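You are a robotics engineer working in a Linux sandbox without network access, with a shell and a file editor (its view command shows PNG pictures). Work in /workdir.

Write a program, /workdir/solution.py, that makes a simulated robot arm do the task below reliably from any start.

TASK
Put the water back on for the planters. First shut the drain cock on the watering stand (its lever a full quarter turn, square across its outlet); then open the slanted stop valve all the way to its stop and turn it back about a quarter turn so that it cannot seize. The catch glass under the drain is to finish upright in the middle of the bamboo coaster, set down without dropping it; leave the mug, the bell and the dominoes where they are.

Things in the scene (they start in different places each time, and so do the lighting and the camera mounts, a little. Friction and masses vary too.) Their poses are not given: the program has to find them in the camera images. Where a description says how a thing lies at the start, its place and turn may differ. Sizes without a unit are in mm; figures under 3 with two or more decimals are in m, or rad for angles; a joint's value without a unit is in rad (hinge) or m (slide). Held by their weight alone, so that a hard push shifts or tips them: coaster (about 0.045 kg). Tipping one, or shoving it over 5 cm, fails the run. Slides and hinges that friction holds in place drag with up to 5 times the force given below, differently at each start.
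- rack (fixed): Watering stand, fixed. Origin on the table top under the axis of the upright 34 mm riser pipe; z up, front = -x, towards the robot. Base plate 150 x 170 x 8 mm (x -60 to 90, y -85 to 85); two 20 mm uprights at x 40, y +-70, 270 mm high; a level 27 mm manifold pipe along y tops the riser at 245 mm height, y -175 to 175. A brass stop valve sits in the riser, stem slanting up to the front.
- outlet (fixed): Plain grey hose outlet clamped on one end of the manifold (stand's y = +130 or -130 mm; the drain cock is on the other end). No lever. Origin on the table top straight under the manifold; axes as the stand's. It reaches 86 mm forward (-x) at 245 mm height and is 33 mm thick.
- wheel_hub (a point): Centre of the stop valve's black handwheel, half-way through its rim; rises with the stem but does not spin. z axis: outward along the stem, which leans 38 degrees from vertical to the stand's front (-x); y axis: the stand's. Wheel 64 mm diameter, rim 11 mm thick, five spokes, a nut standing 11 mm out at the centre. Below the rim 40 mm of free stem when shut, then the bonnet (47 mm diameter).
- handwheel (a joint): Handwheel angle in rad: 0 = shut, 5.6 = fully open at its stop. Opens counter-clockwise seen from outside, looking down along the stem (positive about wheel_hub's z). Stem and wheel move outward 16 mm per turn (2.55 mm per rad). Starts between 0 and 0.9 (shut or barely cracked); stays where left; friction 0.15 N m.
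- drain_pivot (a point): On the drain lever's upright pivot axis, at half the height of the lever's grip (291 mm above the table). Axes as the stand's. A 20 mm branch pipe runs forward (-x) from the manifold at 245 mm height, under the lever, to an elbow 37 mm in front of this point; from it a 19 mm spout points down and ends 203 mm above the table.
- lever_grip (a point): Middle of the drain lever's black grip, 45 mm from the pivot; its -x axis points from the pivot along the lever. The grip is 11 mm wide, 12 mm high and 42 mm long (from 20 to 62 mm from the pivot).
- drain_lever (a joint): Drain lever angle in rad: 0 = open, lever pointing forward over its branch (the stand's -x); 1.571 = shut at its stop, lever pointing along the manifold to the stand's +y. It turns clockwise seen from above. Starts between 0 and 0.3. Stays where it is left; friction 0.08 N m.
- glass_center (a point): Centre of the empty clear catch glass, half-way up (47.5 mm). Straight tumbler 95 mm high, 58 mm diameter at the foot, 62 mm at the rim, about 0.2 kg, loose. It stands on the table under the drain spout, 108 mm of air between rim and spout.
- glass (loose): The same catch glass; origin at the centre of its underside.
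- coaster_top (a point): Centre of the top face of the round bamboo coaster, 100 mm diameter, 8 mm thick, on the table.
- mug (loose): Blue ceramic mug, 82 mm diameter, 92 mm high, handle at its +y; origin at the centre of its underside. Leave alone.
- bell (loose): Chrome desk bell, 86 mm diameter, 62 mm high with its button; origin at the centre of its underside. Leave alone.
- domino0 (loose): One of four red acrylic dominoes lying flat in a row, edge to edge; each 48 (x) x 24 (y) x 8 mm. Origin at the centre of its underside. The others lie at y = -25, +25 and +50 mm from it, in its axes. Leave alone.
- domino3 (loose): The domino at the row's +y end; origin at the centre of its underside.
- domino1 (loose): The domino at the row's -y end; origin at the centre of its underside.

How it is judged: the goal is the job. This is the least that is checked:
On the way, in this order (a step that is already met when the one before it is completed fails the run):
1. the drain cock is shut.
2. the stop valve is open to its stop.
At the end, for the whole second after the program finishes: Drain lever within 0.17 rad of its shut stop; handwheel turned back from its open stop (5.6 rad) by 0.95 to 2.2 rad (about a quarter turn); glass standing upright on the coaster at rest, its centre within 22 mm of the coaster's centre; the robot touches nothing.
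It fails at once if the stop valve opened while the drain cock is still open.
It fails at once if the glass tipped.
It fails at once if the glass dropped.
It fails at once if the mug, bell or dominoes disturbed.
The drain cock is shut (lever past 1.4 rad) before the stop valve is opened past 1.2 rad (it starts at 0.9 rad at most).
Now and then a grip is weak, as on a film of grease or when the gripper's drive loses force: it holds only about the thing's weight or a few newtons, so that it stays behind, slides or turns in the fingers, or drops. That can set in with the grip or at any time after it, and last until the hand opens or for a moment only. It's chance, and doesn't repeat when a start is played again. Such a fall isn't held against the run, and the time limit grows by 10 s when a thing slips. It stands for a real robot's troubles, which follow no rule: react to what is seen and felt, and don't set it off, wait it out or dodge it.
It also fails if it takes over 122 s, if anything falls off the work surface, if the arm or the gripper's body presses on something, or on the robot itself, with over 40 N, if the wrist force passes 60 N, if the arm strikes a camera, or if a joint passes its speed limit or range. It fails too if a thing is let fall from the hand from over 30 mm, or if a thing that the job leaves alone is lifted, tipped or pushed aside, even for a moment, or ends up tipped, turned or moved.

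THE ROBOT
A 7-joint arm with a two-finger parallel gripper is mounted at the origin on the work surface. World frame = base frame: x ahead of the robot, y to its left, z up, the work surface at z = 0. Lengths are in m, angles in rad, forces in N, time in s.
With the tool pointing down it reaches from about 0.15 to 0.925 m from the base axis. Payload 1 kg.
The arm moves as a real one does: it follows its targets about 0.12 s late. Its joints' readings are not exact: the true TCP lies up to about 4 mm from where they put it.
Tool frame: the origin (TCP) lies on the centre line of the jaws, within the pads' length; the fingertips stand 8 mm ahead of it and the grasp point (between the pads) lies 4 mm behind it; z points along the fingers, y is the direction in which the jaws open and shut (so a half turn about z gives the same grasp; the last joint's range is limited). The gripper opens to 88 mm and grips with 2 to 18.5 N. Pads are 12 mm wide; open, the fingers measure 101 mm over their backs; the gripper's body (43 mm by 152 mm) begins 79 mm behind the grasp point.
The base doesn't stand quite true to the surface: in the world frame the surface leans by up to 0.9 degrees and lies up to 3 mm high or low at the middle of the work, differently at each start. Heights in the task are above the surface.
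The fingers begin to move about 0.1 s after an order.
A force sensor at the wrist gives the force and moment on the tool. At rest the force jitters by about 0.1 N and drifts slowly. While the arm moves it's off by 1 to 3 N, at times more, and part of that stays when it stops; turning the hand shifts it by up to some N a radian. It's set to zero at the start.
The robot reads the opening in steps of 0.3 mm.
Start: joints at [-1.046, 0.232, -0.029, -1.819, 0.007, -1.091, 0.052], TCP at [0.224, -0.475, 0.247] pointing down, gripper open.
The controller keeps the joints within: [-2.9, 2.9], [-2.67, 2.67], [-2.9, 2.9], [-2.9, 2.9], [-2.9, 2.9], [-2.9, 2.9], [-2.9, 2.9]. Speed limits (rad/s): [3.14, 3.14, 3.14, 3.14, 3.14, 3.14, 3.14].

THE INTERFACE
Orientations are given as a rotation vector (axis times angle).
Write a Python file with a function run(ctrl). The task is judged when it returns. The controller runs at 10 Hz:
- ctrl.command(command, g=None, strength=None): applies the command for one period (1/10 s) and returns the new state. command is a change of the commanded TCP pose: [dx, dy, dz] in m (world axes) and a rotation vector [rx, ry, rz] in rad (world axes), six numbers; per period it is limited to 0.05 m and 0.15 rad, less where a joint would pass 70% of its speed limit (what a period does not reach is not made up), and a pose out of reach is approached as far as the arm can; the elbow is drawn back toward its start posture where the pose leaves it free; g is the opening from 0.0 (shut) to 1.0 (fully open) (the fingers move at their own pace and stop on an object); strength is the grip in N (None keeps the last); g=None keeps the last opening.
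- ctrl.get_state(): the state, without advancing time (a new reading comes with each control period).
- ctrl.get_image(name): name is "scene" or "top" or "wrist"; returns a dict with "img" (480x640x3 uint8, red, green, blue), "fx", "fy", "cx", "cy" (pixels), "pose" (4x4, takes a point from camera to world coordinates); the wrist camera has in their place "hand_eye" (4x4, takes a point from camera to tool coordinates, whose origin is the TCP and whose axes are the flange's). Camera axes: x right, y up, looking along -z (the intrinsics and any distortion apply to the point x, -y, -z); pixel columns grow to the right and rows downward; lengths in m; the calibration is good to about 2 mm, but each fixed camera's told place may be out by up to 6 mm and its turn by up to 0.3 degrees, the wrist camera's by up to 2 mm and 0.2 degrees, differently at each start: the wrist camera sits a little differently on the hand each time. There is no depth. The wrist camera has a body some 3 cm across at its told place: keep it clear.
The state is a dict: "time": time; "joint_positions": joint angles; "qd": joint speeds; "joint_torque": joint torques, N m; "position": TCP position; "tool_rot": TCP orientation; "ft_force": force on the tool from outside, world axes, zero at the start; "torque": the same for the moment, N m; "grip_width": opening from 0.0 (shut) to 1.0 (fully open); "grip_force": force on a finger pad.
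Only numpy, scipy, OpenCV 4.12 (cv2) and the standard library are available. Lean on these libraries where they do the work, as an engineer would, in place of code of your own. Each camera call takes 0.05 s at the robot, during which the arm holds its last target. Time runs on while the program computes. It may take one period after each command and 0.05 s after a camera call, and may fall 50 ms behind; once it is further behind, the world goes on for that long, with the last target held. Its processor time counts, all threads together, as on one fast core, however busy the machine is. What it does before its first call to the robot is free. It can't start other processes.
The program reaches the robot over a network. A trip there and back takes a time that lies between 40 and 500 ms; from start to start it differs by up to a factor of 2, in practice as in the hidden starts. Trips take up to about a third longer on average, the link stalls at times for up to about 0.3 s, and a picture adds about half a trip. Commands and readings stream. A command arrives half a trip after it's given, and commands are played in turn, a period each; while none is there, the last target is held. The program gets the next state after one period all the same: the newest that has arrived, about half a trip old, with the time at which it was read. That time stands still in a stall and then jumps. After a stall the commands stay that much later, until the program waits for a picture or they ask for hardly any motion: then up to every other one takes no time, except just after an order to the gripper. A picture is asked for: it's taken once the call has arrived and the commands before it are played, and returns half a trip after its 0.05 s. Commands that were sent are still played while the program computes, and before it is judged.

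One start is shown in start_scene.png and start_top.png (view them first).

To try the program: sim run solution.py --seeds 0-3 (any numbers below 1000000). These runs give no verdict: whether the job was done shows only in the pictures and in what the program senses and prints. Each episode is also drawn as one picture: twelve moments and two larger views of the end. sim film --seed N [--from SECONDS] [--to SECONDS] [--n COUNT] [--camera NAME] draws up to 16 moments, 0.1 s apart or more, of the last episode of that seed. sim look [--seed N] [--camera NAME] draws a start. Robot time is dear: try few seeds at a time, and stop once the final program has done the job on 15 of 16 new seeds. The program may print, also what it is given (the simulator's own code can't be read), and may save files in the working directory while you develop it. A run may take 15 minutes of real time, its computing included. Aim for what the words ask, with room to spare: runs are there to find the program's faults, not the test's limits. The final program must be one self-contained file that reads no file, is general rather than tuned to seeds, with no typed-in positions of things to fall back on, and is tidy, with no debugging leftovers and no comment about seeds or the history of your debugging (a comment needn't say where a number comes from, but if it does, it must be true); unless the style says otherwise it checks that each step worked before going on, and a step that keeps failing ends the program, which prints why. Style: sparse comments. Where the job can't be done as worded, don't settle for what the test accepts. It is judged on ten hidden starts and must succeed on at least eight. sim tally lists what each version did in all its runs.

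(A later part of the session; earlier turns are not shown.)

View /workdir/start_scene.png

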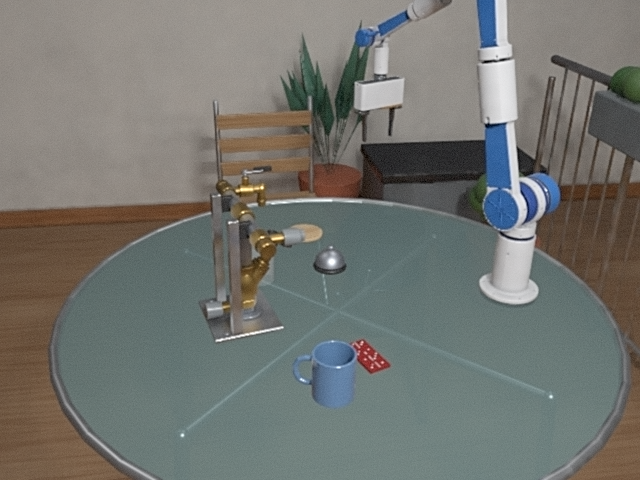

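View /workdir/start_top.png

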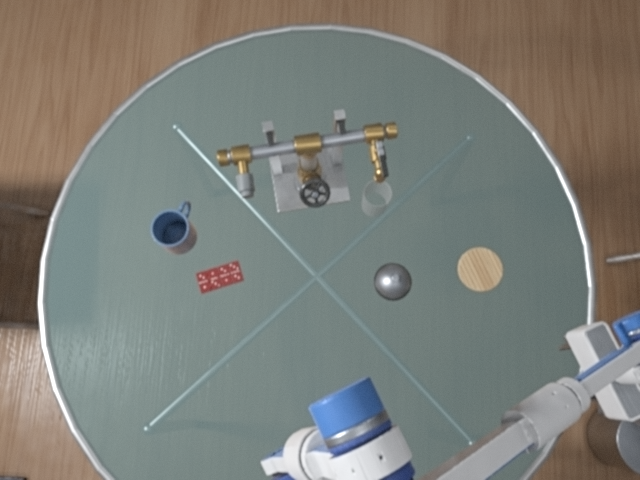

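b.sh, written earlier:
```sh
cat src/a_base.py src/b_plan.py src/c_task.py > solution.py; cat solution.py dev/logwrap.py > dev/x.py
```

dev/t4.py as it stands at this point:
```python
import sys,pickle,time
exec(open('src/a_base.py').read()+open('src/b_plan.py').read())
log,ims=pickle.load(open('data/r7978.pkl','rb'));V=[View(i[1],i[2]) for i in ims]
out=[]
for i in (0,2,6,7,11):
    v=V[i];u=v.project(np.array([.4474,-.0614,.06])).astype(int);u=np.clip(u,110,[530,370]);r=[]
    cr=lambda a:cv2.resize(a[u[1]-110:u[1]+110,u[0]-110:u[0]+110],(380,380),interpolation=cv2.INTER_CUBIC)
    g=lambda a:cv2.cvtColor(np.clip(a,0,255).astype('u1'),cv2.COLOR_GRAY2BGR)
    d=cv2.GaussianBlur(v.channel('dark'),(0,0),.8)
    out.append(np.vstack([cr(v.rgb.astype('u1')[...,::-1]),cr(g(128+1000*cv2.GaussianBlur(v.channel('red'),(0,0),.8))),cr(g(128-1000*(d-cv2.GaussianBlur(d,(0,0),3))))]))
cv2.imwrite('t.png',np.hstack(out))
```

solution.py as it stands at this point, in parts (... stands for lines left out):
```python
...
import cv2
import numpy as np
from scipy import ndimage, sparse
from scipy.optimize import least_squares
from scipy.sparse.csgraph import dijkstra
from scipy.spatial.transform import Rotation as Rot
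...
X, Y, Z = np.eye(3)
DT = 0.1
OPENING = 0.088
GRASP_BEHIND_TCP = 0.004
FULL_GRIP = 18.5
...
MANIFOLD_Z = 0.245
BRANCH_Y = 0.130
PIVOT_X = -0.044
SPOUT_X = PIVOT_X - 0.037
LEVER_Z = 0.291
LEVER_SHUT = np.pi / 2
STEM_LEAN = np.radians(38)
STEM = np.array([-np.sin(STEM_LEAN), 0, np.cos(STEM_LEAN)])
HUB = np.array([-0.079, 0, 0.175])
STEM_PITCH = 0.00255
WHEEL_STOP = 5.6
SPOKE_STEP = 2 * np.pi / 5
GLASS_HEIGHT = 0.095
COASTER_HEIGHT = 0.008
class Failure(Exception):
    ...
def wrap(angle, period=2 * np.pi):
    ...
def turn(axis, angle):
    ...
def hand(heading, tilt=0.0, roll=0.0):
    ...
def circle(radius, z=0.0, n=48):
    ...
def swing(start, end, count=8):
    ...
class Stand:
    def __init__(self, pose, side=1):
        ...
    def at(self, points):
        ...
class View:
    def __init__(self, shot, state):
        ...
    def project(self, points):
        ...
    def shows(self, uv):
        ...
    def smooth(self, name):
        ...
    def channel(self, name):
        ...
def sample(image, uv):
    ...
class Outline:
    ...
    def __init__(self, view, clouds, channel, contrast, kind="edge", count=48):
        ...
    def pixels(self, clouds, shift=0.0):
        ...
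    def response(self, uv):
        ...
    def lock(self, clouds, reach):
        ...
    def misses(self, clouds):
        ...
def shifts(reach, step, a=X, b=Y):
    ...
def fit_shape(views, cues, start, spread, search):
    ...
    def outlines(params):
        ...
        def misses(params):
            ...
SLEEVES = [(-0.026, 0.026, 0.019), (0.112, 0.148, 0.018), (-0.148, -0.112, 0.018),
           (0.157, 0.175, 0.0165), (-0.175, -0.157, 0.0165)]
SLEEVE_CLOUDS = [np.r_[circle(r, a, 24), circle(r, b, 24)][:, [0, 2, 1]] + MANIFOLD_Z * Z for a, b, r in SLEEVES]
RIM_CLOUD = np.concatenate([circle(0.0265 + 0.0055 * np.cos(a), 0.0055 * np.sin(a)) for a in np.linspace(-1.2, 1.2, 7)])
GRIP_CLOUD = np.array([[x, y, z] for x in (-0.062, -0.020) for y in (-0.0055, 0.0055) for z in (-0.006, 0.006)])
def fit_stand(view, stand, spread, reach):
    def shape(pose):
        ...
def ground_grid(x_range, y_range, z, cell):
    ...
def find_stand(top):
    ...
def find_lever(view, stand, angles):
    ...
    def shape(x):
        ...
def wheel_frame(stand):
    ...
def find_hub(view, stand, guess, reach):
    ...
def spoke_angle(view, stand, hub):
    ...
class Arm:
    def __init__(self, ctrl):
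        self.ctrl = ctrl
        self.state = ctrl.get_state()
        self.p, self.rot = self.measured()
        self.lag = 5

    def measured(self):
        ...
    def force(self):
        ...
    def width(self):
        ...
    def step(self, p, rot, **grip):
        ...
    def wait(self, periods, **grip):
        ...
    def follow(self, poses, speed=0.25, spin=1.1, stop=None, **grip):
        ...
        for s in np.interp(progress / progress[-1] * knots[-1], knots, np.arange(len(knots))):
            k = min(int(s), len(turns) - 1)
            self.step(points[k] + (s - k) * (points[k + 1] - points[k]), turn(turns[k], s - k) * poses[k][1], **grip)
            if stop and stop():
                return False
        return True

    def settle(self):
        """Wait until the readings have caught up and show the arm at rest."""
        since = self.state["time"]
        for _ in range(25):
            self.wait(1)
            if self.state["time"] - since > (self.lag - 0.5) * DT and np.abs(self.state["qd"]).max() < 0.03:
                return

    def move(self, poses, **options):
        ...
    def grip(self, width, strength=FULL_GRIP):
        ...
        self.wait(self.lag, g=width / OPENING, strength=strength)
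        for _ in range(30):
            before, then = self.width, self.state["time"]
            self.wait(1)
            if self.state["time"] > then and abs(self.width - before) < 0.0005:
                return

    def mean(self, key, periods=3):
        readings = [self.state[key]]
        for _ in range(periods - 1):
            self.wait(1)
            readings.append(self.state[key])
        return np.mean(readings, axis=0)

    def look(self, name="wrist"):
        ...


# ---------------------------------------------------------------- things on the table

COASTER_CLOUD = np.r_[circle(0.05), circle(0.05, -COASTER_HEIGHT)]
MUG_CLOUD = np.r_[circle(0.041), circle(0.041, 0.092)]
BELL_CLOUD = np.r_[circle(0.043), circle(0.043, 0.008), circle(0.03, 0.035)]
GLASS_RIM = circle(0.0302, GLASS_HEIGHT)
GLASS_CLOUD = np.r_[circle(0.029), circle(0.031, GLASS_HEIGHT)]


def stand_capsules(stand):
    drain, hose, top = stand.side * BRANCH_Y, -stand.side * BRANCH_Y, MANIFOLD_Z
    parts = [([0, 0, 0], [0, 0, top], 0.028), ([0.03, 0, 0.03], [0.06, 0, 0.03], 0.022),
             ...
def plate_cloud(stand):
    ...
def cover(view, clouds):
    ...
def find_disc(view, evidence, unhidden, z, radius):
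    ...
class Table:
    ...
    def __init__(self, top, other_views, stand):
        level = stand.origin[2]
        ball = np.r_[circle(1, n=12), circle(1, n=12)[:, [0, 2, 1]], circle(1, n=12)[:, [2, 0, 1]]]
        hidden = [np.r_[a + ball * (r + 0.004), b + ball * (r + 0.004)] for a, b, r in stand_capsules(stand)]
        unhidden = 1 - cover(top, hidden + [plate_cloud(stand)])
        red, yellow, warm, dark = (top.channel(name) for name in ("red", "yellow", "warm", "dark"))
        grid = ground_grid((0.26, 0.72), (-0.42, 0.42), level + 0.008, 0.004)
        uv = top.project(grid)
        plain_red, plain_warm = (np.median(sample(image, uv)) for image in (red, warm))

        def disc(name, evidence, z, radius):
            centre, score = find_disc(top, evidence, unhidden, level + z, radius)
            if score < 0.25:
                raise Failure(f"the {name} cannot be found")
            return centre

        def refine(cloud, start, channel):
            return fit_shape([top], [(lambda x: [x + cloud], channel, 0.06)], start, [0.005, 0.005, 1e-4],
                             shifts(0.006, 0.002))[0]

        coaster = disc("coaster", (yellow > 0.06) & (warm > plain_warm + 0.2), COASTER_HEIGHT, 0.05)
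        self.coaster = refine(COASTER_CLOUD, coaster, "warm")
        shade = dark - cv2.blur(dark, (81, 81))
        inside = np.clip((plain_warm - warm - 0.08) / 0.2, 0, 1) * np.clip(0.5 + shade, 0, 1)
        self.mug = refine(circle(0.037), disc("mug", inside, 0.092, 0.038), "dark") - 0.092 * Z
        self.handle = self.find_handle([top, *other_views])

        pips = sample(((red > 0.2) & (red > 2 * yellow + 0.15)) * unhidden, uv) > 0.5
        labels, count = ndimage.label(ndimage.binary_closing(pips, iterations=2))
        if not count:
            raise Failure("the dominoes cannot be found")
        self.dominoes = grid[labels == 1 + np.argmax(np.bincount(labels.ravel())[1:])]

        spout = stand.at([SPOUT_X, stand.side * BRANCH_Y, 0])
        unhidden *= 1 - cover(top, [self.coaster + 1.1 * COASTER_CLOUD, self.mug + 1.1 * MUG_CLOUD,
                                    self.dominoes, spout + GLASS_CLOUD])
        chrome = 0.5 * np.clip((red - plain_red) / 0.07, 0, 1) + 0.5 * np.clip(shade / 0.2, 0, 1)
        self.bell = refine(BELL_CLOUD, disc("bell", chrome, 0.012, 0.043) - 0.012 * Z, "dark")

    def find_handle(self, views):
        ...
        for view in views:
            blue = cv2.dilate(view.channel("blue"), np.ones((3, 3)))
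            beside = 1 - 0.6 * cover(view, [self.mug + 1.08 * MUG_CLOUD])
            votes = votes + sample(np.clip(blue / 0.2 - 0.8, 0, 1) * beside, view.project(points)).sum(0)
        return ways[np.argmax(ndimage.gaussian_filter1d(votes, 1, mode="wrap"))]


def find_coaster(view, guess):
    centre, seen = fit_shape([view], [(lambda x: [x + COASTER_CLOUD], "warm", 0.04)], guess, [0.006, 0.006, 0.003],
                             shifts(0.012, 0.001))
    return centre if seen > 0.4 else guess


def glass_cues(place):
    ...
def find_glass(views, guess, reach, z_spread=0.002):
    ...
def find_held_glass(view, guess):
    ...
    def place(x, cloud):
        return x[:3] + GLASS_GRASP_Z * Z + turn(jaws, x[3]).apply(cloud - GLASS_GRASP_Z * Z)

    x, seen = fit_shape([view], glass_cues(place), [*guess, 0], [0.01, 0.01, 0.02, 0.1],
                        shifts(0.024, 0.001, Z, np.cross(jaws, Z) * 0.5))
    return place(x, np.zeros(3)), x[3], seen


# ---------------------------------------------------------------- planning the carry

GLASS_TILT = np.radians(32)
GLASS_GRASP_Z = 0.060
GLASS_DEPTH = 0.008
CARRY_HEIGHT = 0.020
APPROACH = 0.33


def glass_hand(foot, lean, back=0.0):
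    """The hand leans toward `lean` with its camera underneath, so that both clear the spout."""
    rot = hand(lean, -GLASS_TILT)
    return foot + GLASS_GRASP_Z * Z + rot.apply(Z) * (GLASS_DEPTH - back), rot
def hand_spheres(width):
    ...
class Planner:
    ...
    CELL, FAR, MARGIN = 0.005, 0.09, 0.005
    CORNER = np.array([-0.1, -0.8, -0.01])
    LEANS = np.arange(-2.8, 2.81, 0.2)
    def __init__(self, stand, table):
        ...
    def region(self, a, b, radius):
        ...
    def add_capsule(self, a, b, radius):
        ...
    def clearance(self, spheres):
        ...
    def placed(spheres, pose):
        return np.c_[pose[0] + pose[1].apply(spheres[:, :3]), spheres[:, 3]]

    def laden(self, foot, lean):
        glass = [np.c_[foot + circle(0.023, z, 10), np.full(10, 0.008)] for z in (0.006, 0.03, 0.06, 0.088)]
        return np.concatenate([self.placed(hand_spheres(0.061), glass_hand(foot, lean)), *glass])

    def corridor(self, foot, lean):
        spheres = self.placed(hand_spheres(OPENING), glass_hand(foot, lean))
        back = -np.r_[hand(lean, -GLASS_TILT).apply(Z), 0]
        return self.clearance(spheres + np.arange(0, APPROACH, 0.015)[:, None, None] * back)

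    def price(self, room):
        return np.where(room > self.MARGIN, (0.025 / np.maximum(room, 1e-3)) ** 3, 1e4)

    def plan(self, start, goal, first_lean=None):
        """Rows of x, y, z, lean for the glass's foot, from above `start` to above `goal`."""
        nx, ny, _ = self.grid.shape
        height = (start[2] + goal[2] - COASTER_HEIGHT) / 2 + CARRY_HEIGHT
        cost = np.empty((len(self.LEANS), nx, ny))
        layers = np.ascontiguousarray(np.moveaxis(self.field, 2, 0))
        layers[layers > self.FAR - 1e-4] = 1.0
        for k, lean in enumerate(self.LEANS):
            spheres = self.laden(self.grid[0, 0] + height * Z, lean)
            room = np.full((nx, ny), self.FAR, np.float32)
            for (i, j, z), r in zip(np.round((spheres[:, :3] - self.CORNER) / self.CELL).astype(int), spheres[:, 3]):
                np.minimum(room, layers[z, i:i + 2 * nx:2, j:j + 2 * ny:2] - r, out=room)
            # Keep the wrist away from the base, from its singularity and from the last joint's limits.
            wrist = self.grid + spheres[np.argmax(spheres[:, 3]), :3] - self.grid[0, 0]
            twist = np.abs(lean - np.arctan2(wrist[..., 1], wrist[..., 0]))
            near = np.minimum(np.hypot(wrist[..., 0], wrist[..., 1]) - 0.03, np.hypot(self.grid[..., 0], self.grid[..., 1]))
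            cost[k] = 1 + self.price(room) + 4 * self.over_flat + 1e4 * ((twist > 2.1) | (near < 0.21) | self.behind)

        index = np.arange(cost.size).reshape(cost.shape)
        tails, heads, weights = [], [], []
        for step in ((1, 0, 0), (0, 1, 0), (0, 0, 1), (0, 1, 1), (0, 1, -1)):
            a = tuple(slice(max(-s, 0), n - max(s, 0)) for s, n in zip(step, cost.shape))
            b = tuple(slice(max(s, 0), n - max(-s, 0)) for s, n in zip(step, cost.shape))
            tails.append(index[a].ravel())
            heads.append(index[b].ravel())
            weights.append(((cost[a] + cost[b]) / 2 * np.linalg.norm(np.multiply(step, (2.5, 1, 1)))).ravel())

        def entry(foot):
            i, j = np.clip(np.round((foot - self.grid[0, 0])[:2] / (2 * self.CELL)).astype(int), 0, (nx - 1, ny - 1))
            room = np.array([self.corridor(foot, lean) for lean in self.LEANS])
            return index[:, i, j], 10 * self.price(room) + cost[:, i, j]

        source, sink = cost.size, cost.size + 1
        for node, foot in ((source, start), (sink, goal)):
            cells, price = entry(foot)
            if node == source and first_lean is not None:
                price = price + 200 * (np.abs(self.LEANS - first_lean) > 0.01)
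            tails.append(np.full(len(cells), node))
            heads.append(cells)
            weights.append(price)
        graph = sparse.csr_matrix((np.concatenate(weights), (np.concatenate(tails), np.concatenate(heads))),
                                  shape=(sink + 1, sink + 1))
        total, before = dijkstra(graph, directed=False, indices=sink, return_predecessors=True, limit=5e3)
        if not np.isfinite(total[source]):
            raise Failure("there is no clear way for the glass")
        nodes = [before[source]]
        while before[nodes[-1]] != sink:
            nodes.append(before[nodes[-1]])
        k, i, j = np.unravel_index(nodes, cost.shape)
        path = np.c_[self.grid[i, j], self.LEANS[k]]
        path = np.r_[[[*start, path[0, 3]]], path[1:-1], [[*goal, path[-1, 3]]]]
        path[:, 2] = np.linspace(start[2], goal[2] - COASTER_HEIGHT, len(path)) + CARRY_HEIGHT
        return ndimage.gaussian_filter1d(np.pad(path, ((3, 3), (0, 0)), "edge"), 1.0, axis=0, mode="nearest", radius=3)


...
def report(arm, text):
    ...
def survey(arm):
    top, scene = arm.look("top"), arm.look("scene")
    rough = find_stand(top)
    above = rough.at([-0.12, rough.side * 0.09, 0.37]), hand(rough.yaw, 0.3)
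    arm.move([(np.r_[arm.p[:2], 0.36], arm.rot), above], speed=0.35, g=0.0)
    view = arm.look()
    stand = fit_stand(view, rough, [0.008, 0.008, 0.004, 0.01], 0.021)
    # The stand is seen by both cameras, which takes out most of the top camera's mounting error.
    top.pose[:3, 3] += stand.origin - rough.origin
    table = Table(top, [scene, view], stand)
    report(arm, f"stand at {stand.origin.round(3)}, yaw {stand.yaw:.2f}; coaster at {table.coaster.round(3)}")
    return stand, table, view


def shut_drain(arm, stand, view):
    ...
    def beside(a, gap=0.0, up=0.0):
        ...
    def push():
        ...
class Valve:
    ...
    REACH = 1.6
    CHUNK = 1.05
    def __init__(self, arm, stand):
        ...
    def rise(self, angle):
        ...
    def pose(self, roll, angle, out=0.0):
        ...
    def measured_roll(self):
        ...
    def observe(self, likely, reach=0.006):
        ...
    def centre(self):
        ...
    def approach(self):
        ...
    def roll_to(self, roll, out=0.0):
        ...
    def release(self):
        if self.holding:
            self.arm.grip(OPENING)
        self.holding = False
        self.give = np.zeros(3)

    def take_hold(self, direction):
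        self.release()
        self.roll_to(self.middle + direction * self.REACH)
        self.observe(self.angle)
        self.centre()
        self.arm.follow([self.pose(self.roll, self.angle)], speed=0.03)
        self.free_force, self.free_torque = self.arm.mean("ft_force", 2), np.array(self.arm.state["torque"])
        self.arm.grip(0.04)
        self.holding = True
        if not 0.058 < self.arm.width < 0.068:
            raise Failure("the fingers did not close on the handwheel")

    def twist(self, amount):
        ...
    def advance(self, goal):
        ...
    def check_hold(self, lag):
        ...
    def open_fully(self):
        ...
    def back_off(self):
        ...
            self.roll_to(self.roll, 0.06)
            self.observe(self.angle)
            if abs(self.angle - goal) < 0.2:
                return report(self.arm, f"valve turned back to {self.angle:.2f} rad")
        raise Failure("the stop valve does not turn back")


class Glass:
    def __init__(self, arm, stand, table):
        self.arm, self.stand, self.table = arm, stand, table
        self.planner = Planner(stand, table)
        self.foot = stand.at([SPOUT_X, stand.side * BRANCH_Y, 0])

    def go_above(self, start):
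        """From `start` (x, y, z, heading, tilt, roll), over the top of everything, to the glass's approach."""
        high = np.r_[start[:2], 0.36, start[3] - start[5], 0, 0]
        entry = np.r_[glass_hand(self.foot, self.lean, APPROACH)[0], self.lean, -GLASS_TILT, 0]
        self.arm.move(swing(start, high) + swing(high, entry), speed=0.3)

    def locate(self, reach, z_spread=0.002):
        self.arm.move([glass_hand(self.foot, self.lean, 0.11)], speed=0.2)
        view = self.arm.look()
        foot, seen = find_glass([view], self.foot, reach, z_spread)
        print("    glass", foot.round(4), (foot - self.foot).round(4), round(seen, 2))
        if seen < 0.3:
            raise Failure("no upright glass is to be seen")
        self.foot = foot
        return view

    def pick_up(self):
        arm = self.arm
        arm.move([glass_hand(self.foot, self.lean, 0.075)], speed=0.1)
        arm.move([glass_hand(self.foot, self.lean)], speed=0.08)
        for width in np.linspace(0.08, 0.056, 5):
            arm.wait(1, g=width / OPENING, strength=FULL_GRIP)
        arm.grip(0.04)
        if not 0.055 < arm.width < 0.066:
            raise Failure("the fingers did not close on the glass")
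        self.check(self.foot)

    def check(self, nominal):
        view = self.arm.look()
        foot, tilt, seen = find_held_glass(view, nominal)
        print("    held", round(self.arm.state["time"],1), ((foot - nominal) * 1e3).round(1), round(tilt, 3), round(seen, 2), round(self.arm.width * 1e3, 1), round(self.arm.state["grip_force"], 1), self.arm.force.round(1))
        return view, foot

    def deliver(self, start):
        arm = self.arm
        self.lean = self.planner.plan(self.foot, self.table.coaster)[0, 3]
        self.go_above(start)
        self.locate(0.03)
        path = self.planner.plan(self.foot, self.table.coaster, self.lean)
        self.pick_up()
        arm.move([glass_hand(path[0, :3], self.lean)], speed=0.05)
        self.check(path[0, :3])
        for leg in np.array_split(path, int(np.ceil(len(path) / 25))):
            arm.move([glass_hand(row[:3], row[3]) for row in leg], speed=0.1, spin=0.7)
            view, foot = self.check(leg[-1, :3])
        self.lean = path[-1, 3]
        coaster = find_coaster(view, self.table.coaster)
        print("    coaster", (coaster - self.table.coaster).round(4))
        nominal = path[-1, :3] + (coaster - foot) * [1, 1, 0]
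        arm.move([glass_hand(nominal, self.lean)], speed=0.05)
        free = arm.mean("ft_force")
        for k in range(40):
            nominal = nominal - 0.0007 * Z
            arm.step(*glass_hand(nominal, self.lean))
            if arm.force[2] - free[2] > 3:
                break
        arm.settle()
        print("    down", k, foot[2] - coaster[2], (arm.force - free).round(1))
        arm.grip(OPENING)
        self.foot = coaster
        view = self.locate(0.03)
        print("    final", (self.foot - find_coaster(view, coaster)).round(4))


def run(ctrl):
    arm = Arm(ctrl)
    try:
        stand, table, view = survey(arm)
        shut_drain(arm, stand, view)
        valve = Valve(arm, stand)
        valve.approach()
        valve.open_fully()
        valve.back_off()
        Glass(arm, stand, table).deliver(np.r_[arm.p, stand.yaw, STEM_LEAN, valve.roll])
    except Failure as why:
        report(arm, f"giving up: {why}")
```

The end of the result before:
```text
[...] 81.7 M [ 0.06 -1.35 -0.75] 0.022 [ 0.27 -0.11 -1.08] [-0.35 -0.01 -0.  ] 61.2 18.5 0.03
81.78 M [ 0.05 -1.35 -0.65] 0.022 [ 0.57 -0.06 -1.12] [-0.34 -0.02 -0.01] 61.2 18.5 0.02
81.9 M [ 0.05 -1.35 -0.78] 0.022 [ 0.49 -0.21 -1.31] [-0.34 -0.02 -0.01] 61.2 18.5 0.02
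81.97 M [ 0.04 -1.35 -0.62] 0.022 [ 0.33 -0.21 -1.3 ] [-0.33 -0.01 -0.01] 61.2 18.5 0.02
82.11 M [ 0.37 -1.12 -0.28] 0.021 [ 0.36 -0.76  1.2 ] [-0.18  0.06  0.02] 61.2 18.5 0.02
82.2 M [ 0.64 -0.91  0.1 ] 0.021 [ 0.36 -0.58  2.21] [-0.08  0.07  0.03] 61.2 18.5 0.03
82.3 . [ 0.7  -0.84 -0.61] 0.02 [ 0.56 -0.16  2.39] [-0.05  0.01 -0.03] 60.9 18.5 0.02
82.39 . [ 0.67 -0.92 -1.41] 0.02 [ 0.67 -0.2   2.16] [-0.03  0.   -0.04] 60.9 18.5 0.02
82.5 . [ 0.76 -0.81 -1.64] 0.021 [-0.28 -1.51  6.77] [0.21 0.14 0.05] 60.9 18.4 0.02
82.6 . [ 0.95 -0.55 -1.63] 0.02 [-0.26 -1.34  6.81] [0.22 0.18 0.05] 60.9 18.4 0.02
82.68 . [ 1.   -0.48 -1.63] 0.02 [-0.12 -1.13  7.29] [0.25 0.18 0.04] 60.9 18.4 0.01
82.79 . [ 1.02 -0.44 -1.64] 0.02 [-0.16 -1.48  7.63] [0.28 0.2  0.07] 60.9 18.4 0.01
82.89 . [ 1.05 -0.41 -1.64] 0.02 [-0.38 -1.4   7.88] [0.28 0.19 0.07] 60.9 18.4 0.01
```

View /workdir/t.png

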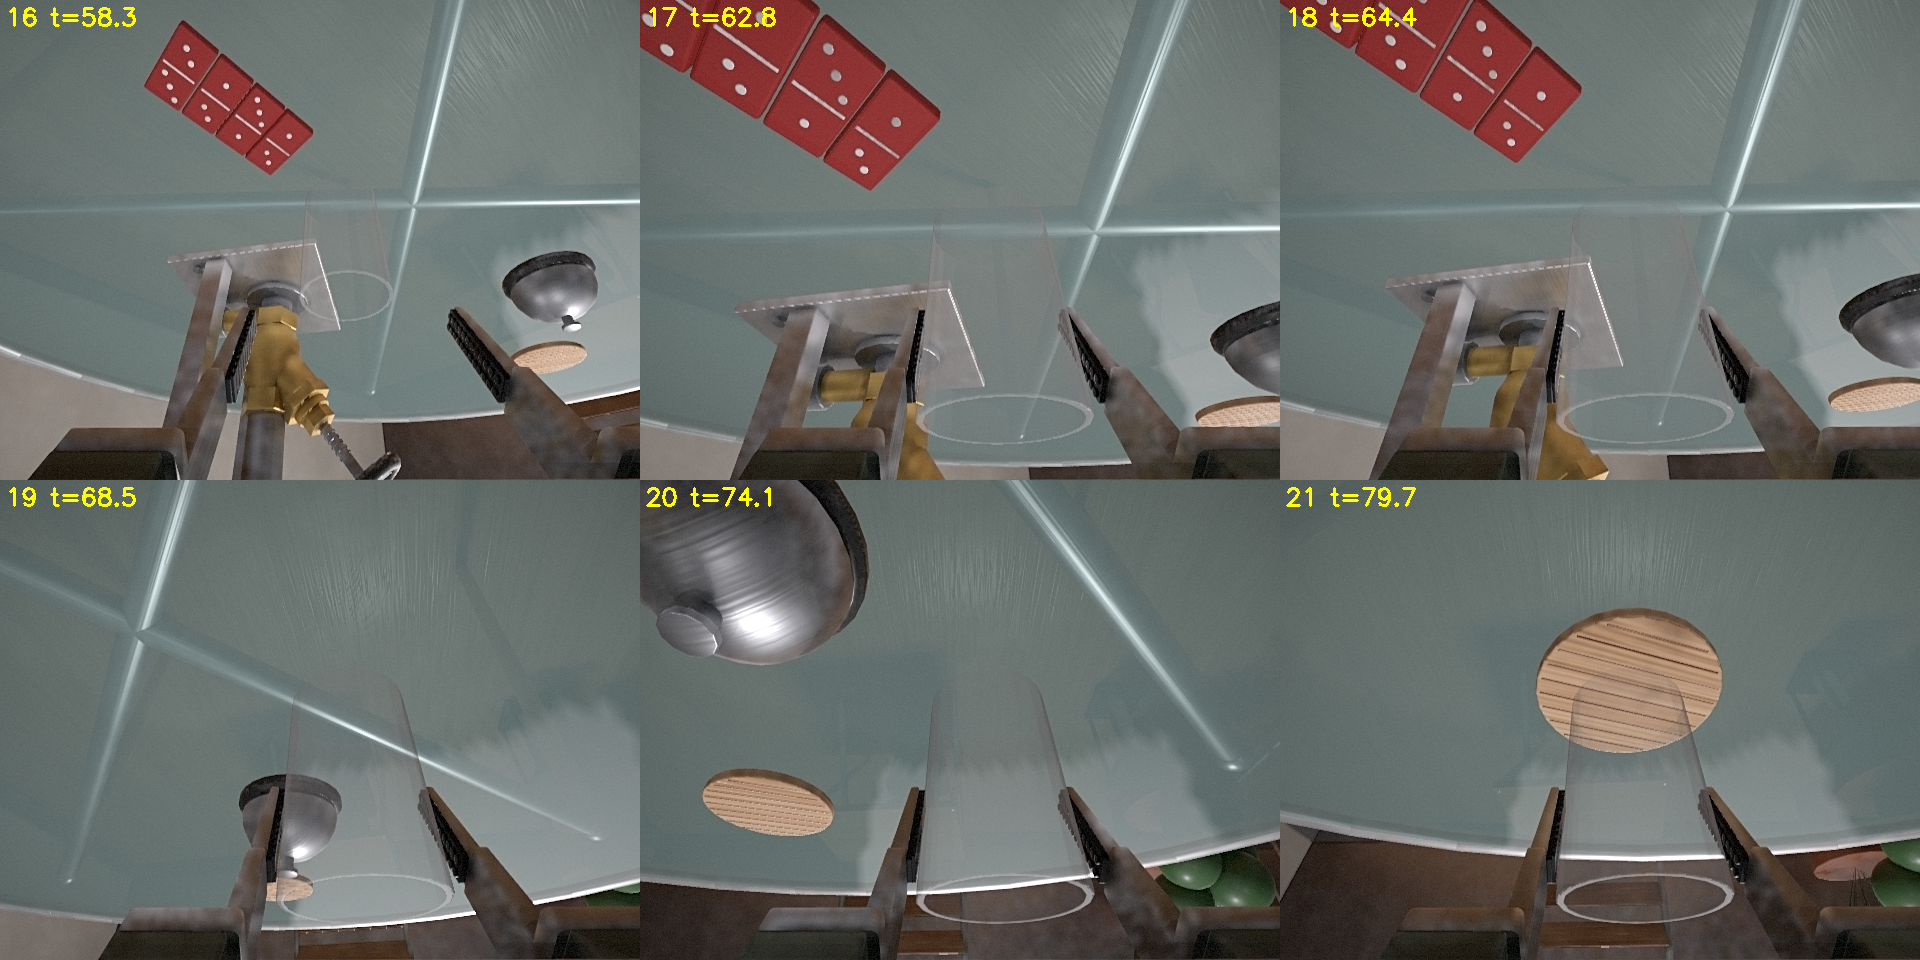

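```bash
cd /workdir; python3 - <<'E'
s=open('src/a_base.py').read()
s=s.replace("        self.lag = 5\n","")
a=s.index("    def settle(self):");b=s.index("    def mean(self")
s=s[:a]+'''    def near(self, p, rot, distance, angle):
        here, turned = self.measured()
        return np.linalg.norm(here - p) < distance and (turned * rot.inv()).magnitude() < angle

    def fresh(self):
        """Hold still until a newer reading has come."""
        then = self.state["time"]
        while self.state["time"] < then + DT / 2:
            self.wait(1)

    def settle(self):
        """Wait until the tool is at rest; False if that is short of the commanded pose."""
        since = self.state["time"]
        while self.state["time"] < since + 3:
            before = self.measured()
            self.fresh()
            if self.near(self.p, self.rot, 0.0015, 0.012) and self.near(*before, 0.001, 0.008):
                return True
            if self.state["time"] > since + 1 and self.near(*before, 0.0003, 0.002):
                break
        return False

    def move(self, poses, **options):
        """As follow, but ends at rest and makes up for any motion the controller dropped."""
        if not self.follow(poses, **options):
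            self.settle()
            return False
        for _ in range(4):
            if self.settle():
                return True
            self.p, self.rot = self.measured()
            self.follow(poses[-1:], speed=0.1, spin=0.6)
        raise Failure("the arm cannot reach a pose")

    def open(self):
        self.wait(1, g=1.0, strength=FULL_GRIP)
        for _ in range(25):
            if self.width > OPENING - 0.006:
                return
            self.fresh()
        raise Failure("the fingers do not open")

    def close(self):
        """Close gently on something about 60 mm wide; False if nothing like that is there."""
        for width in (0.078, 0.070, 0.064, 0.058, 0.040):
            self.wait(1, g=width / OPENING, strength=FULL_GRIP)
        for _ in range(15):
            before = self.width
            self.fresh()
            if self.width < 0.068 and abs(self.width - before) < 0.0005:
                return self.width > 0.056
        return False

'''+s[b:]
open('src/a_base.py','w').write(s)

s=open('src/b_plan.py').read()
a=s.index("def find_coaster");b=s.index("# ---------------------------------------------------------------- planning")
s=s[:a]+'''def find_coaster(views, guess):
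    """The coaster's top, or the guess if too little of its edge shows."""
    centre, seen = fit_shape(views, [(lambda x: [x + COASTER_CLOUD], "warm", 0.04)], guess, [0.006, 0.006, 0.004],
                             shifts(0.015, 0.001))
    return centre if seen > 0.4 else guess


def fit_glass(view, guess, tilt, spread, search):
    """The glass's foot, its tilt as a rotation vector, and the share of its outline that was seen."""
    def place(x, cloud):
        return x[:3] + GLASS_GRASP_Z * Z + Rot.from_rotvec([*x[3:], 0]).apply(cloud - GLASS_GRASP_Z * Z)

    cues = [(lambda x: [place(x, GLASS_CLOUD)], "red", 0.012, "either", 64),
            (lambda x: [place(x, GLASS_RIM)], "dark", 0.025, "ridge")]
    x, seen = fit_shape([view], cues, [*guess, *tilt], spread, search)
    return place(x, np.zeros(3)), np.r_[x[3:], 0], seen


def find_glass(view, guess, reach):
    """The glass standing free: upright, or else leaning as it would on the coaster's edge."""
    best = fit_glass(view, guess, (0, 0), [reach, reach, 0.003, 0.003, 0.003], shifts(reach, 0.0015))
    if best[2] < 0.5:
        leaning = [fit_glass(view, guess + 0.004 * Z, way[:2], [reach, reach, 0.003, 0.06, 0.06], shifts(reach, 0.002))
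                   for way in circle(0.15, n=6)]
        other = max(leaning, key=lambda fit: fit[2])
        if other[2] > best[2] + 0.15:
            return other
    return best


def find_held_glass(view, guess):
    search = shifts(0.026, 0.001, Z, 0.6 * np.cross(view.rot.apply(Y), Z))
    return fit_glass(view, guess, (0, 0), [0.01, 0.01, 0.02, 0.05, 0.05], search)


'''+s[b:]
s=s.replace("GLASS_GRASP_Z = 0.060\n","").replace("GLASS_RIM =","GLASS_GRASP_Z = 0.060\nGLASS_RIM =")
s=s.replace('''        self.coaster = refine(COASTER_CLOUD, coaster, "warm")
''','''        self.coaster = refine(COASTER_CLOUD, coaster, "warm")
''')
s=s.replace("def corridor(self, foot, lean):","def corridor(self, foot, lean, length=APPROACH):").replace("np.arange(0, APPROACH, 0.015)","np.arange(0, length + 0.01, 0.015)")
s=s.replace("(np.abs(self.LEANS - first_lean) > 0.01)","(np.abs(self.LEANS - first_lean) > 0.101)")
s=s.replace('''        def entry(foot):
            i, j = np.clip(np.round((foot - self.grid[0, 0])[:2] / (2 * self.CELL)).astype(int), 0, (nx - 1, ny - 1))
''','''        def entry(foot):
            i, j = self.cell(foot)
''')
s=s.replace('''    def price(self''','''    def cell(self, point):
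        ij = np.round((point - self.grid[0, 0])[:2] / (2 * self.CELL)).astype(int)
        return tuple(np.clip(ij, 0, np.array(self.over_flat.shape) - 1))

    def price(self''')
s=s.replace('''        height = (start[2] + goal[2] - COASTER_HEIGHT) / 2 + CARRY_HEIGHT
''','''        heights = start[2] + CARRY_HEIGHT, goal[2] + OVER_COASTER
''').replace("self.grid[0, 0] + height * Z","self.grid[0, 0] + np.mean(heights) * Z").replace("np.linspace(start[2], goal[2] - COASTER_HEIGHT, len(path)) + CARRY_HEIGHT","np.linspace(*heights, len(path))")
s=s.replace("CARRY_HEIGHT = 0.020\n","CARRY_HEIGHT = 0.018\nOVER_COASTER = 0.014\n")
open('src/b_plan.py','w').write(s)

s=open('src/c_task.py').read()
s=s.replace('''    report(arm, f"stand at''','''    table.coaster = find_coaster([top, view], table.coaster)
    report(arm, f"stand at''')
s=s.replace("self.arm.grip(OPENING)","self.arm.open()").replace('''        self.arm.grip(0.04)
        self.holding = True
        if not 0.058 < self.arm.width < 0.068:
''','''        self.holding = True
        if not self.arm.close():
''')
a=s.index("class Glass:");b=s.index("def run(")
s=s[:a]+'''class Glass:
    """Moves the glass low over the table; after a slip it is set down, found again and gripped afresh."""
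    LOOK = 0.11

    def __init__(self, arm, stand, table, survey_view):
        self.arm, self.coaster = arm, table.coaster
        self.planner = Planner(stand, table)
        under_spout = stand.at([SPOUT_X, stand.side * BRANCH_Y, 0])
        foot, _, seen = fit_glass(survey_view, under_spout, (0, 0), [0.02, 0.02, 0.001, 0.003, 0.003], shifts(0.02, 0.0015))
        self.foot, self.tilt = (foot if seen > 0.4 else under_spout), np.zeros(3)
        self.lean = self.planner.plan(self.foot, self.coaster)[0, 3]

    def entry(self, lean):
        return np.r_[glass_hand(self.foot, lean, APPROACH)[0], lean, -GLASS_TILT, 0]

    def go_above(self, start):
        """From `start` (x, y, z, heading, tilt, roll), over the top of everything, to the glass's approach."""
        high = np.r_[start[:2], 0.36, start[3] - start[5], 0, 0]
        self.arm.move(swing(start, high) + swing(high, self.entry(self.lean)), speed=0.3)

    def locate(self, guess, reach):
        """Look from as far back along the fingers as there is room for."""
        backs = (self.LOOK, 0.08, 0.05)
        self.back = next((b for b in backs if self.planner.corridor(self.foot, self.lean, b) > Planner.MARGIN), 0.02)
        self.arm.move([glass_hand(self.foot, self.lean, self.back)], speed=0.2)
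        for wider in (1, 2):
            view = self.arm.look()
            foot, tilt, seen = find_glass(view, guess, min(reach * wider, 0.09))
            print("    glass", foot.round(4), (foot - guess).round(4), tilt.round(2), round(seen, 2))
            if seen > 0.35:
                self.foot, self.tilt = foot, tilt
                return view
        raise Failure("no standing glass is to be seen")

    def route(self):
        """Plan from where the glass stands, changing the hand's lean from above if the plan needs that."""
        path = self.planner.plan(self.foot, self.coaster, self.lean)
        if abs(path[0, 3] - self.lean) > 0.15:
            if self.planner.corridor(self.foot, self.lean) < Planner.MARGIN:
                raise Failure("the hand is hemmed in beside the glass")
            entry = self.entry(self.lean)
            self.lean = path[0, 3]
            self.arm.move([(entry[:3], self.arm.rot), *swing(entry, self.entry(self.lean))])
            self.locate(self.foot, 0.02)
            path = self.planner.plan(self.foot, self.coaster, self.lean)
        self.lean = path[0, 3]
        return path

    def moment(self):
        """The moment about the jaws' axis, which shows the glass's weight better than the force does."""
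        return self.arm.measured()[1].apply(Y) @ self.arm.state["torque"]

    def pick_up(self):
        arm = self.arm
        self.foot = self.foot + np.cross(self.tilt, GLASS_GRASP_Z * Z)
        arm.move([glass_hand(self.foot, self.lean, min(self.back, 0.075))], speed=0.1)
        free = arm.force
        if not arm.move([glass_hand(self.foot, self.lean)], speed=0.08, stop=lambda: np.linalg.norm(arm.force - free) > 6):
            return False
        return arm.close()

    def slipping(self):
        arm = self.arm
        self.moments.append(self.moment())
        lighter = len(self.moments) > 5 and min(self.moments[-2:]) - np.median(self.moments[-12:-3]) > 0.07
        return (lighter or abs(arm.width - self.held_width) > 0.0005 or arm.state["grip_force"] < FULL_GRIP / 2
                or np.linalg.norm(arm.force - self.carry_force) > 7)

    def inspect(self):
        """Where the glass hangs and whether it is still held as it was gripped."""
        arm = self.arm
        nominal = self.nominal()
        self.view = arm.look()
        self.hangs, tilt, seen = find_held_glass(self.view, nominal)
        print("    held", round(arm.state["time"],1), ((self.hangs - nominal) * 1e3).round(1), tilt.round(2), round(seen, 2), round(arm.width * 1e3, 1), round(arm.state["grip_force"], 1), arm.force.round(1), round(self.moment(),3))
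        if seen < 0.35:
            self.hangs = nominal
            return False
        return (self.hangs[2] > nominal[2] - 0.006 and np.linalg.norm(tilt - self.tilt) < 0.1
                and arm.width > 0.056 and arm.state["grip_force"] > FULL_GRIP / 2)

    def nominal(self):
        """Where the foot is if the glass has not moved in the fingers."""
        return self.arm.p - GLASS_DEPTH * self.arm.rot.apply(Z) - GLASS_GRASP_Z * Z

    def carry(self, path):
        """Lift the glass and take it along the path; False if it slipped on the way."""
        arm = self.arm
        arm.move([glass_hand(path[0, :3] * [0, 0, 1] + self.foot * [1, 1, 0], self.lean)], speed=0.05)
        self.floor, done = self.foot[2], 0
        levels = np.linspace(self.foot[2], self.coaster[2] - COASTER_HEIGHT, len(path))
        for _ in range(15):
            held = self.inspect()
            if not held:
                onward = self.hangs[2] > self.floor + 0.012 and self.planner.over_flat[self.planner.cell(self.hangs)] > 0.8
                if not onward or arm.width < 0.056:
                    return False
            if done == len(path) - 1:
                return held
            self.moments, self.held_width, self.carry_force = [], arm.width, arm.force
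            count = len(path) - 1 - done
            leg = path[done + 1:][:int(np.ceil(count / np.ceil(count / 30))) if held else 4]
            whole = arm.move([glass_hand(row[:3], row[3]) for row in leg], speed=0.1, spin=0.7,
                             stop=self.slipping if held else None)
            self.lean += wrap(np.arctan2(*arm.rot.apply(X)[1::-1]) - self.lean)
            apart = np.linalg.norm((leg - [*self.nominal(), self.lean]) * [1, 1, 0, 0.05], axis=1)
            done += len(leg) if whole else int(np.argmin(apart))
            self.floor = levels[done]
        return False

    def set_down(self, gap):
        """Lower by about `gap` until the glass's foot is felt to touch, and let go."""
        arm = self.arm
        free = arm.mean("ft_force")
        for _ in range(int((max(gap, 0) + 0.009) / 0.0008)):
            arm.step(arm.p - 0.0008 * Z, arm.rot)
            if arm.force[2] - free[2] > 3:
                break
        arm.wait(2)
        print("    down", _, round(gap, 4), (arm.force - free).round(1))
        arm.open()

    def recover(self):
        arm = self.arm
        report(arm, "the glass slipped in the fingers")
        guess = np.r_[self.hangs[:2], self.floor]
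        if arm.width > 0.056:
            self.set_down(self.hangs[2] - self.floor)
        else:
            arm.move([(arm.p + 0.035 * Z, arm.rot)], speed=0.08)
            arm.open()
        self.foot = self.nominal()
        self.locate(guess, 0.045)

    def place(self):
        arm = self.arm
        self.coaster = find_coaster([self.view], self.coaster)
        arm.move([(arm.p + (self.coaster - self.hangs) * [1, 1, 0], arm.rot)], speed=0.05)
        self.set_down(self.hangs[2] - self.coaster[2])
        self.foot = self.nominal()
        self.locate(self.coaster, 0.03)

    def deliver(self, start):
        arm = self.arm
        self.go_above(start)
        self.locate(self.foot, 0.03)
        for _ in range(5):
            path = self.route()
            if not self.pick_up():
                report(arm, "the fingers missed the glass")
                arm.open()
                self.locate(self.foot, 0.03)
            elif self.carry(path):
                self.place()
            else:
                self.recover()
            if np.linalg.norm((self.foot - self.coaster)[:2]) < 0.04:
                self.coaster = find_coaster([arm.look()], self.coaster)
            off = np.linalg.norm((self.foot - self.coaster)[:2])
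            if off < 0.01 and np.linalg.norm(self.tilt) < 0.05:
                return report(arm, f"the glass stands {off * 1000:.0f} mm from the coaster's centre")
        raise Failure("the glass does not get onto the coaster")


'''+s[b:]
s=s.replace("Glass(arm, stand, table).deliver","Glass(arm, stand, table, view).deliver")
open('src/c_task.py','w').write(s)
E
sh dev/b.sh; python3 - <<'E'
import pickle,numpy as np,time
exec(open('solution.py').read())
np.set_printoptions(precision=3,suppress=True,linewidth=170)
log,ims=pickle.load(open('data/r7978.pkl','rb'))
m=[Rot.from_rotvec(s['tool_rot']).apply(Y)@s['torque'] for c,g,s in log if 61.5<s['time']<83];print(np.array(m).round(2))
V=[View(i[1],i[2]) for i in ims]
for i in range(17,22):
    v=V[i];n=v.position-GLASS_DEPTH*v.rot.apply(Z)-GLASS_GRASP_Z*Z;t=time.time();f,tl,seen=find_held_glass(v,n+[0,0,.015]);print((f-n)*1e3,tl,seen,time.time()-t)
t=time.time();print(find_glass(V[16],np.array([.48,-.03,.003]),.045),time.time()-t)
t=time.time();print('wrong place',find_glass(V[16],np.array([.38,-.13,.003]),.03),time.time()-t)
t=time.time();print('wrong place',find_glass(V[16],np.array([.52,.02,.003]),.03),time.time()-t)
print(find_glass(V[22],np.array([.45,.38,.014]),.03))
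E
```

```text
[ 0.13  0.16  0.15  0.15  0.16  0.14  0.14  0.16  0.18  0.17  0.27  0.28  0.29  0.28  0.35  0.35  0.34  0.33  0.34  0.32  0.32  0.34  0.33  0.35  0.35  0.31  0.32  0.32
  0.36  0.35  0.34  0.35  0.34  0.33  0.33  0.33  0.35  0.33  0.34  0.32  0.32  0.35  0.35  0.34  0.34  0.34  0.34  0.34  0.35  0.35  0.35  0.35  0.35  0.33  0.35  0.34
  0.36  0.34  0.35  0.35  0.37  0.33  0.34  0.35  0.36  0.34  0.34  0.35  0.35  0.34  0.36  0.35  0.35  0.35  0.34  0.34  0.34  0.35  0.37  0.36  0.34  0.35  0.34  0.34
  0.34  0.32  0.32  0.32  0.33  0.36  0.34  0.35  0.34  0.34  0.35  0.35  0.34  0.36  0.36  0.35  0.34  0.34  0.34  0.36  0.34  0.34  0.34  0.35  0.35  0.35  0.35  0.34
  0.35  0.35  0.35  0.36  0.38  0.34  0.36  0.35  0.34  0.33  0.35  0.33  0.33  0.36  0.37  0.34  0.34  0.33  0.35  0.35  0.35  0.34  0.34  0.31  0.3   0.34  0.34  0.35
  0.34  0.34  0.35  0.35  0.33  0.33  0.33  0.33  0.34  0.35  0.34  0.34  0.35  0.33  0.34  0.33  0.33  0.35  0.35  0.35  0.34  0.33  0.34  0.34  0.33  0.34  0.36  0.34
  0.35  0.35  0.33  0.34  0.35  0.34  0.35  0.34  0.33  0.34  0.35  0.34  0.34  0.33  0.18  0.09  0.05  0.03 -0.21 -0.22 -0.24 -0.28 -0.28]
[-1.815  0.012  0.535] [0.007 0.001 0.   ] 0.7958293642316546 0.34806084632873535
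[-1.794 -0.764  0.26 ] [-0.001 -0.003  0.   ] 0.7666053771972656 0.13037610054016113
[-1.238 -1.859  1.431] [0.017 0.    0.   ] 0.5486503328595843 0.12963175773620605
[-0.837 -1.268  0.207] [ 0.002 -0.001  0.   ] 0.7833117757524762 0.12128829956054688
[-0.747 -0.951  0.074] [ 0.003 -0.002  0.   ] 0.7840602057320731 0.10956144332885742
(array([ 0.452, -0.062,  0.004]), array([0., 0., 0.]), 0.797712871006557) 0.15366554260253906
wrong place (array([ 0.406, -0.136,  0.003]), array([-0., -0.,  0.]), 0.13031566994530813) 0.34427404403686523
wrong place (array([0.541, 0.01 , 0.003]), array([-0., -0.,  0.]), 0.07995956284659249) 0.3302013874053955
(array([0.45 , 0.381, 0.016]), array([ 0., -0.,  0.]), 0.7847107478550502)
```

```bash
cd /workdir; python3 - <<'E'
s=open('src/c_task.py').read()
s=s.replace('''        self.moments.append(self.moment())
        lighter = len(self.moments) > 5 and min(self.moments[-2:]) - np.median(self.moments[-12:-3]) > 0.07
        return (lighter or abs''','''        return (abs(self.moment() - self.carry_moment) > 0.08 or abs''')
s=s.replace("self.moments, self.held_width, self.carry_force = [], arm.width, arm.force","self.carry_moment, self.held_width, self.carry_force = self.moment(), arm.width, arm.force")
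open('src/c_task.py','w').write(s)
E
sh dev/b.sh; sim run dev/x.py --seeds 1-4
```

```text
seed 1: ran (70.73 s, 1.28 s of it while the program computed)
  peaks (forces smoothed over 0.04 s; joint_speed as a share of its limit): {'wrist_N': 13.47, 'joint_speed': 0.57}
  printed:
      4.7 s  stand at [ 0.696  0.142 -0.003], yaw 0.15; coaster at [ 0.534 -0.242  0.006]
     12.8 s  drain lever at 1.58 rad, drag 3.6 N, stop felt: True
        1.07 1.07 1.83 [0.16 0.18] 63.5 [ 0.  0. -0.] [ 0.5  0.1 -1.7] [-0.32 -0.07  0.48]
        1.07 1.07 2.87 [0.15 0.18] 63.5 [ 0.3  0.  -0.4] [-1.9  1.1  0.8] [-0.53 -0.07 -0.39]
        1.07 1.07 3.94 [0.17 0.19] 63.5 [-0.7  0.   0.1] [-4.8  2.   0.9] [-0.64 -0.07 -1.35]
        0.9 0.9 4.87 [0.17 0.19] 63.5 [0. 0. 0.] [ 1.6  0.7 -0.1] [-0.05 -0.1   0.39]
        0.9 0.9 5.65 [0.16 1.26] 63.5 [0.1 0.2 0. ] [ 1.5  3.3 -0.2] [-0.32 -0.09 -0.25]
     35.6 s  valve at its stop: 5.65 rad, 1.26 N m against 0.18
        -0.79 -0.77 4.86 [0.21 1.25] 63.5 [ 0.   0.2 -0.6] [-4.2 -0.3 -3.2] [ 0.09 -0.11  0.14]
        -0.78 -0.78 4.09 [0.18 0.2 ] 63.5 [-0.6  0.2 -0.8] [-4.   1.7 -2.5] [ 0.33 -0.13  0.7 ]
     41.4 s  valve turned back to 4.07 rad
        glass [ 0.5976  0.2503 -0.0031] [ 0.0013 -0.0059  0.    ] [0. 0. 0.] 0.77
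        held 54.0 [-2.2  1.5  1.8] [0.01 0.01 0.  ] 0.83 60.5 18.5 [-1.1  1.7 -2.4] 0.356
        held 57.1 [-2.1  1.5  1.7] [0.01 0.01 0.  ] 0.84 60.5 18.5 [-1.1  1.7 -2.3] 0.36
        held 60.4 [-2.1  1.5  1.4] [0.01 0.01 0.  ] 0.87 60.5 18.5 [-1.   1.6 -2.4] 0.365
        held 63.2 [-0.9  0.8  0.7] [0.01 0.01 0.  ] 0.68 60.5 18.5 [-0.7  1.7 -2.4] 0.343
        down 21 0.0129 [-1.   1.5 11.2]
        glass [ 0.544  -0.2527  0.007 ] [ 0.0026 -0.0027 -0.0006] [0. 0. 0.] 0.84
     69.3 s  the glass stands 4 mm from the coaster's centre
    data/r7978.pkl
seed 2: ran (72.48 s, 1.34 s of it while the program computed)
  peaks (forces smoothed over 0.04 s; joint_speed as a share of its limit): {'wrist_N': 13.49, 'joint_speed': 0.55}
  printed:
      4.8 s  stand at [ 0.636 -0.101 -0.001], yaw -0.73; coaster at [0.472 0.387 0.008]
     13.2 s  drain lever at 1.58 rad, drag 2.8 N, stop felt: True
        1.07 1.06 1.58 [0.19 0.2 ] 63.5 [-0.2  0.   0.2] [-3.5  1.6  2.8] [-1.13 -0.49  0.64]
        1.07 1.07 2.63 [0.19 0.21] 63.5 [-0.   0.   0.2] [-0.2 -1.2  1.1] [-1.14 -0.5  -0.43]
        1.07 1.07 3.72 [0.18 0.2 ] 63.5 [ 0.4 -0.4  0.4] [ 1.8 -4.   2.3] [-1.13 -0.51 -1.5 ]
        1.0 1.01 4.79 [0.17 0.18] 63.5 [0.  0.1 0. ] [-0.4  3.8 -0.4] [-0.86 -0.39  0.5 ]
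        0.98 0.97 5.64 [0.17 1.26] 63.5 [ 0.3  0.5 -0.6] [-0.4  3.9 -1.9] [-0.99 -0.45 -0.38]
     38.3 s  valve at its stop: 5.64 rad, 1.26 N m against 0.20
        -0.79 -0.77 4.87 [0.19 1.28] 63.5 [ 0.2  0.9 -0.6] [-1.4  3.5  2.1] [-0.87 -0.39  0.31]
        -0.8 -0.81 4.04 [0.17 0.2 ] 63.5 [ 0.   1.2 -0.3] [-1.9  3.4  1.3] [-0.63 -0.33  0.92]
     44.7 s  valve turned back to 4.06 rad
        glass [ 0.6617  0.0509 -0.0009] [ 0.0051 -0.0041  0.0002] [ 0. -0.  0.] 0.79
        held 57.9 [0.4 2.4 2. ] [ 0.01 -0.01  0.  ] 0.81 59.9 18.5 [-0.6  0.2 -2.4] 0.344
        held 61.2 [-0.   2.5  1.2] [ 0.01 -0.01  0.  ] 0.83 59.9 18.5 [-0.6  0.3 -2.4] 0.356
        held 64.7 [-0.5  3.   1.8] [ 0.02 -0.01  0.  ] 0.76 59.9 18.5 [-0.6  0.2 -2.6] 0.365
        down 19 0.0132 [-1.9 -0.4 10.1]
        glass [0.4766 0.3775 0.0099] [ 0.0023 -0.0025 -0.0006] [ 0. -0.  0.] 0.81
     71.0 s  the glass stands 4 mm from the coaster's centre
    data/r7978.pkl
seed 3: ran (64.31 s, 1.43 s of it while the program computed)
  peaks (forces smoothed over 0.04 s; joint_speed as a share of its limit): {'wrist_N': 16.78, 'joint_speed': 0.53}
  printed:
      4.3 s  stand at [0.526 0.045 0.   ], yaw 0.11; coaster at [0.503 0.318 0.01 ]
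     12.4 s  drain lever at 1.57 rad, drag 3.9 N, stop felt: True
        1.07 1.07 1.6 [0.19 0.24] 63.5 [-0.6  0.   0.4] [-3.8  2.   2.4] [-0.27  0.01  0.51]
        1.07 1.07 2.7 [0.19 0.25] 63.5 [-0.7  0.2 -0.1] [ 2.9  3.5 -7.6] [-0.41  0.01 -0.42]
        1.07 1.07 3.76 [0.18 0.21] 63.5 [-1.   0.8 -0.5] [ 1.2  3.1 -7.2] [-0.5   0.01 -1.41]
        0.98 0.98 4.78 [0.17 0.18] 63.5 [0. 0. 0.] [ 0.3  0.6 -0.1] [-0.15 -0.02  0.47]
        0.99 0.98 5.63 [0.18 1.21] 63.5 [0.  0.1 0.1] [ 1.4  4.4 -0.9] [-0.41 -0.01 -0.27]
     35.8 s  valve at its stop: 5.63 rad, 1.21 N m against 0.23
        -0.79 -0.78 4.87 [0.18 1.18] 63.5 [-0.1  0.3  0.6] [2.1 0.5 1.9] [ 0.01 -0.04  0.12]
        -0.81 -0.81 4.08 [0.19 0.2 ] 63.5 [0.4 0.3 0.5] [ 2.   0.3 -0.4] [ 0.23 -0.05  0.71]
     41.8 s  valve turned back to 4.03 rad
        glass [ 0.435   0.164  -0.0018] [ 0.0007 -0.001  -0.002 ] [ 0. -0.  0.] 0.77
        held 54.0 [ 1.6 -0.2  0.8] [ 0.01 -0.02  0.  ] 0.87 60.2 18.4 [-0.4 -0.4 -2.8] 0.402
        held 57.0 [0.7 0.5 0.3] [ 0.01 -0.02  0.  ] 0.84 60.2 18.4 [-0.2 -0.4 -2.6] 0.392
        down 24 0.0167 [-1.3  1.   9.8]
        glass [0.5038 0.316  0.0082] [-0.     -0.0007  0.0002] [ 0. -0.  0.] 0.74
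     62.9 s  the glass stands 1 mm from the coaster's centre
    data/r7978.pkl
seed 4: ran (71.13 s, 1.5 s of it while the program computed)
  peaks (forces smoothed over 0.04 s; joint_speed as a share of its limit): {'wrist_N': 11.63, 'joint_speed': 0.56}
  printed:
      4.0 s  stand at [0.613 0.126 0.001], yaw 0.19; coaster at [0.463 0.382 0.013]
     11.9 s  drain lever at 1.56 rad, drag 3.6 N, stop felt: True
        1.07 1.07 1.73 [0.19 0.23] 63.5 [-0.5  0.   0.5] [-2.1  0.6  2. ] [-0.43 -0.01  0.6 ]
        1.07 1.07 2.82 [0.16 0.17] 63.5 [-0.   0.1  0.4] [ 1.9  2.7 -0.1] [-0.56 -0.01 -0.35]
        1.07 1.07 3.88 [0.15 0.17] 63.5 [0.2 0.7 0.4] [ 0.8  3.9 -1.6] [-0.64 -0.02 -1.34]
        0.94 0.94 4.83 [0.18 0.2 ] 63.5 [0. 0. 0.] [ 1.2  0.5 -0.7] [-0.04 -0.05  0.35]
        0.94 0.93 5.62 [0.19 1.22] 63.5 [0.1 0.1 0.1] [1.4 3.6 3.2] [-0.33 -0.04 -0.31]
     34.6 s  valve at its stop: 5.62 rad, 1.22 N m against 0.19
        -0.79 -0.78 4.86 [0.17 1.18] 63.5 [ 0.1  0.1 -0.4] [-3.  -0.6 -1.5] [ 0.1  -0.07  0.06]
        -0.82 -0.82 4.05 [0.16 0.17] 63.5 [-0.5  0.1 -0.4] [-4.1  2.  -1.8] [ 0.35 -0.08  0.63]
     40.5 s  valve turned back to 3.99 rad
        glass [ 0.5581 -0.0159  0.0013] [0.0012 0.0002 0.0005] [-0.  0.  0.] 0.44
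        held 51.1 [-0.9 -2.9  0.7] [-0.01  0.01  0.  ] 0.64 58.9 18.5 [ 0.1  0.1 -2.6] 0.384
        held 54.7 [ 0.4 -3.4  0.7] [-0.01  0.    0.  ] 0.65 58.9 18.5 [ 0.2  0.  -2.6] 0.365
        held 59.3 [ 3.  -1.   0.8] [-0.01 -0.    0.  ] 0.72 58.9 18.5 [ 0.9 -0.1 -2.3] 0.379
        held 63.5 [2.9 0.5 0.6] [-0.01 -0.01  0.  ] 0.72 58.9 18.5 [ 1.1  0.1 -2.4] 0.377
        down 26 0.019 [0.3 0.4 9.5]
        glass [0.4568 0.3814 0.0085] [-0.0007  0.0005 -0.0003] [-0.  0.  0.] 0.89
     69.8 s  the glass stands 1 mm from the coaster's centre
    data/r7978.pkl
seed 1 drawn, picture: /workdir/pics/film_7_1.png
seed 2 drawn, picture: /workdir/pics/film_7_2.png
seed 3 drawn, picture: /workdir/pics/film_7_3.png
seed 4 drawn, picture: /workdir/pics/film_7_4.png
4 run
```

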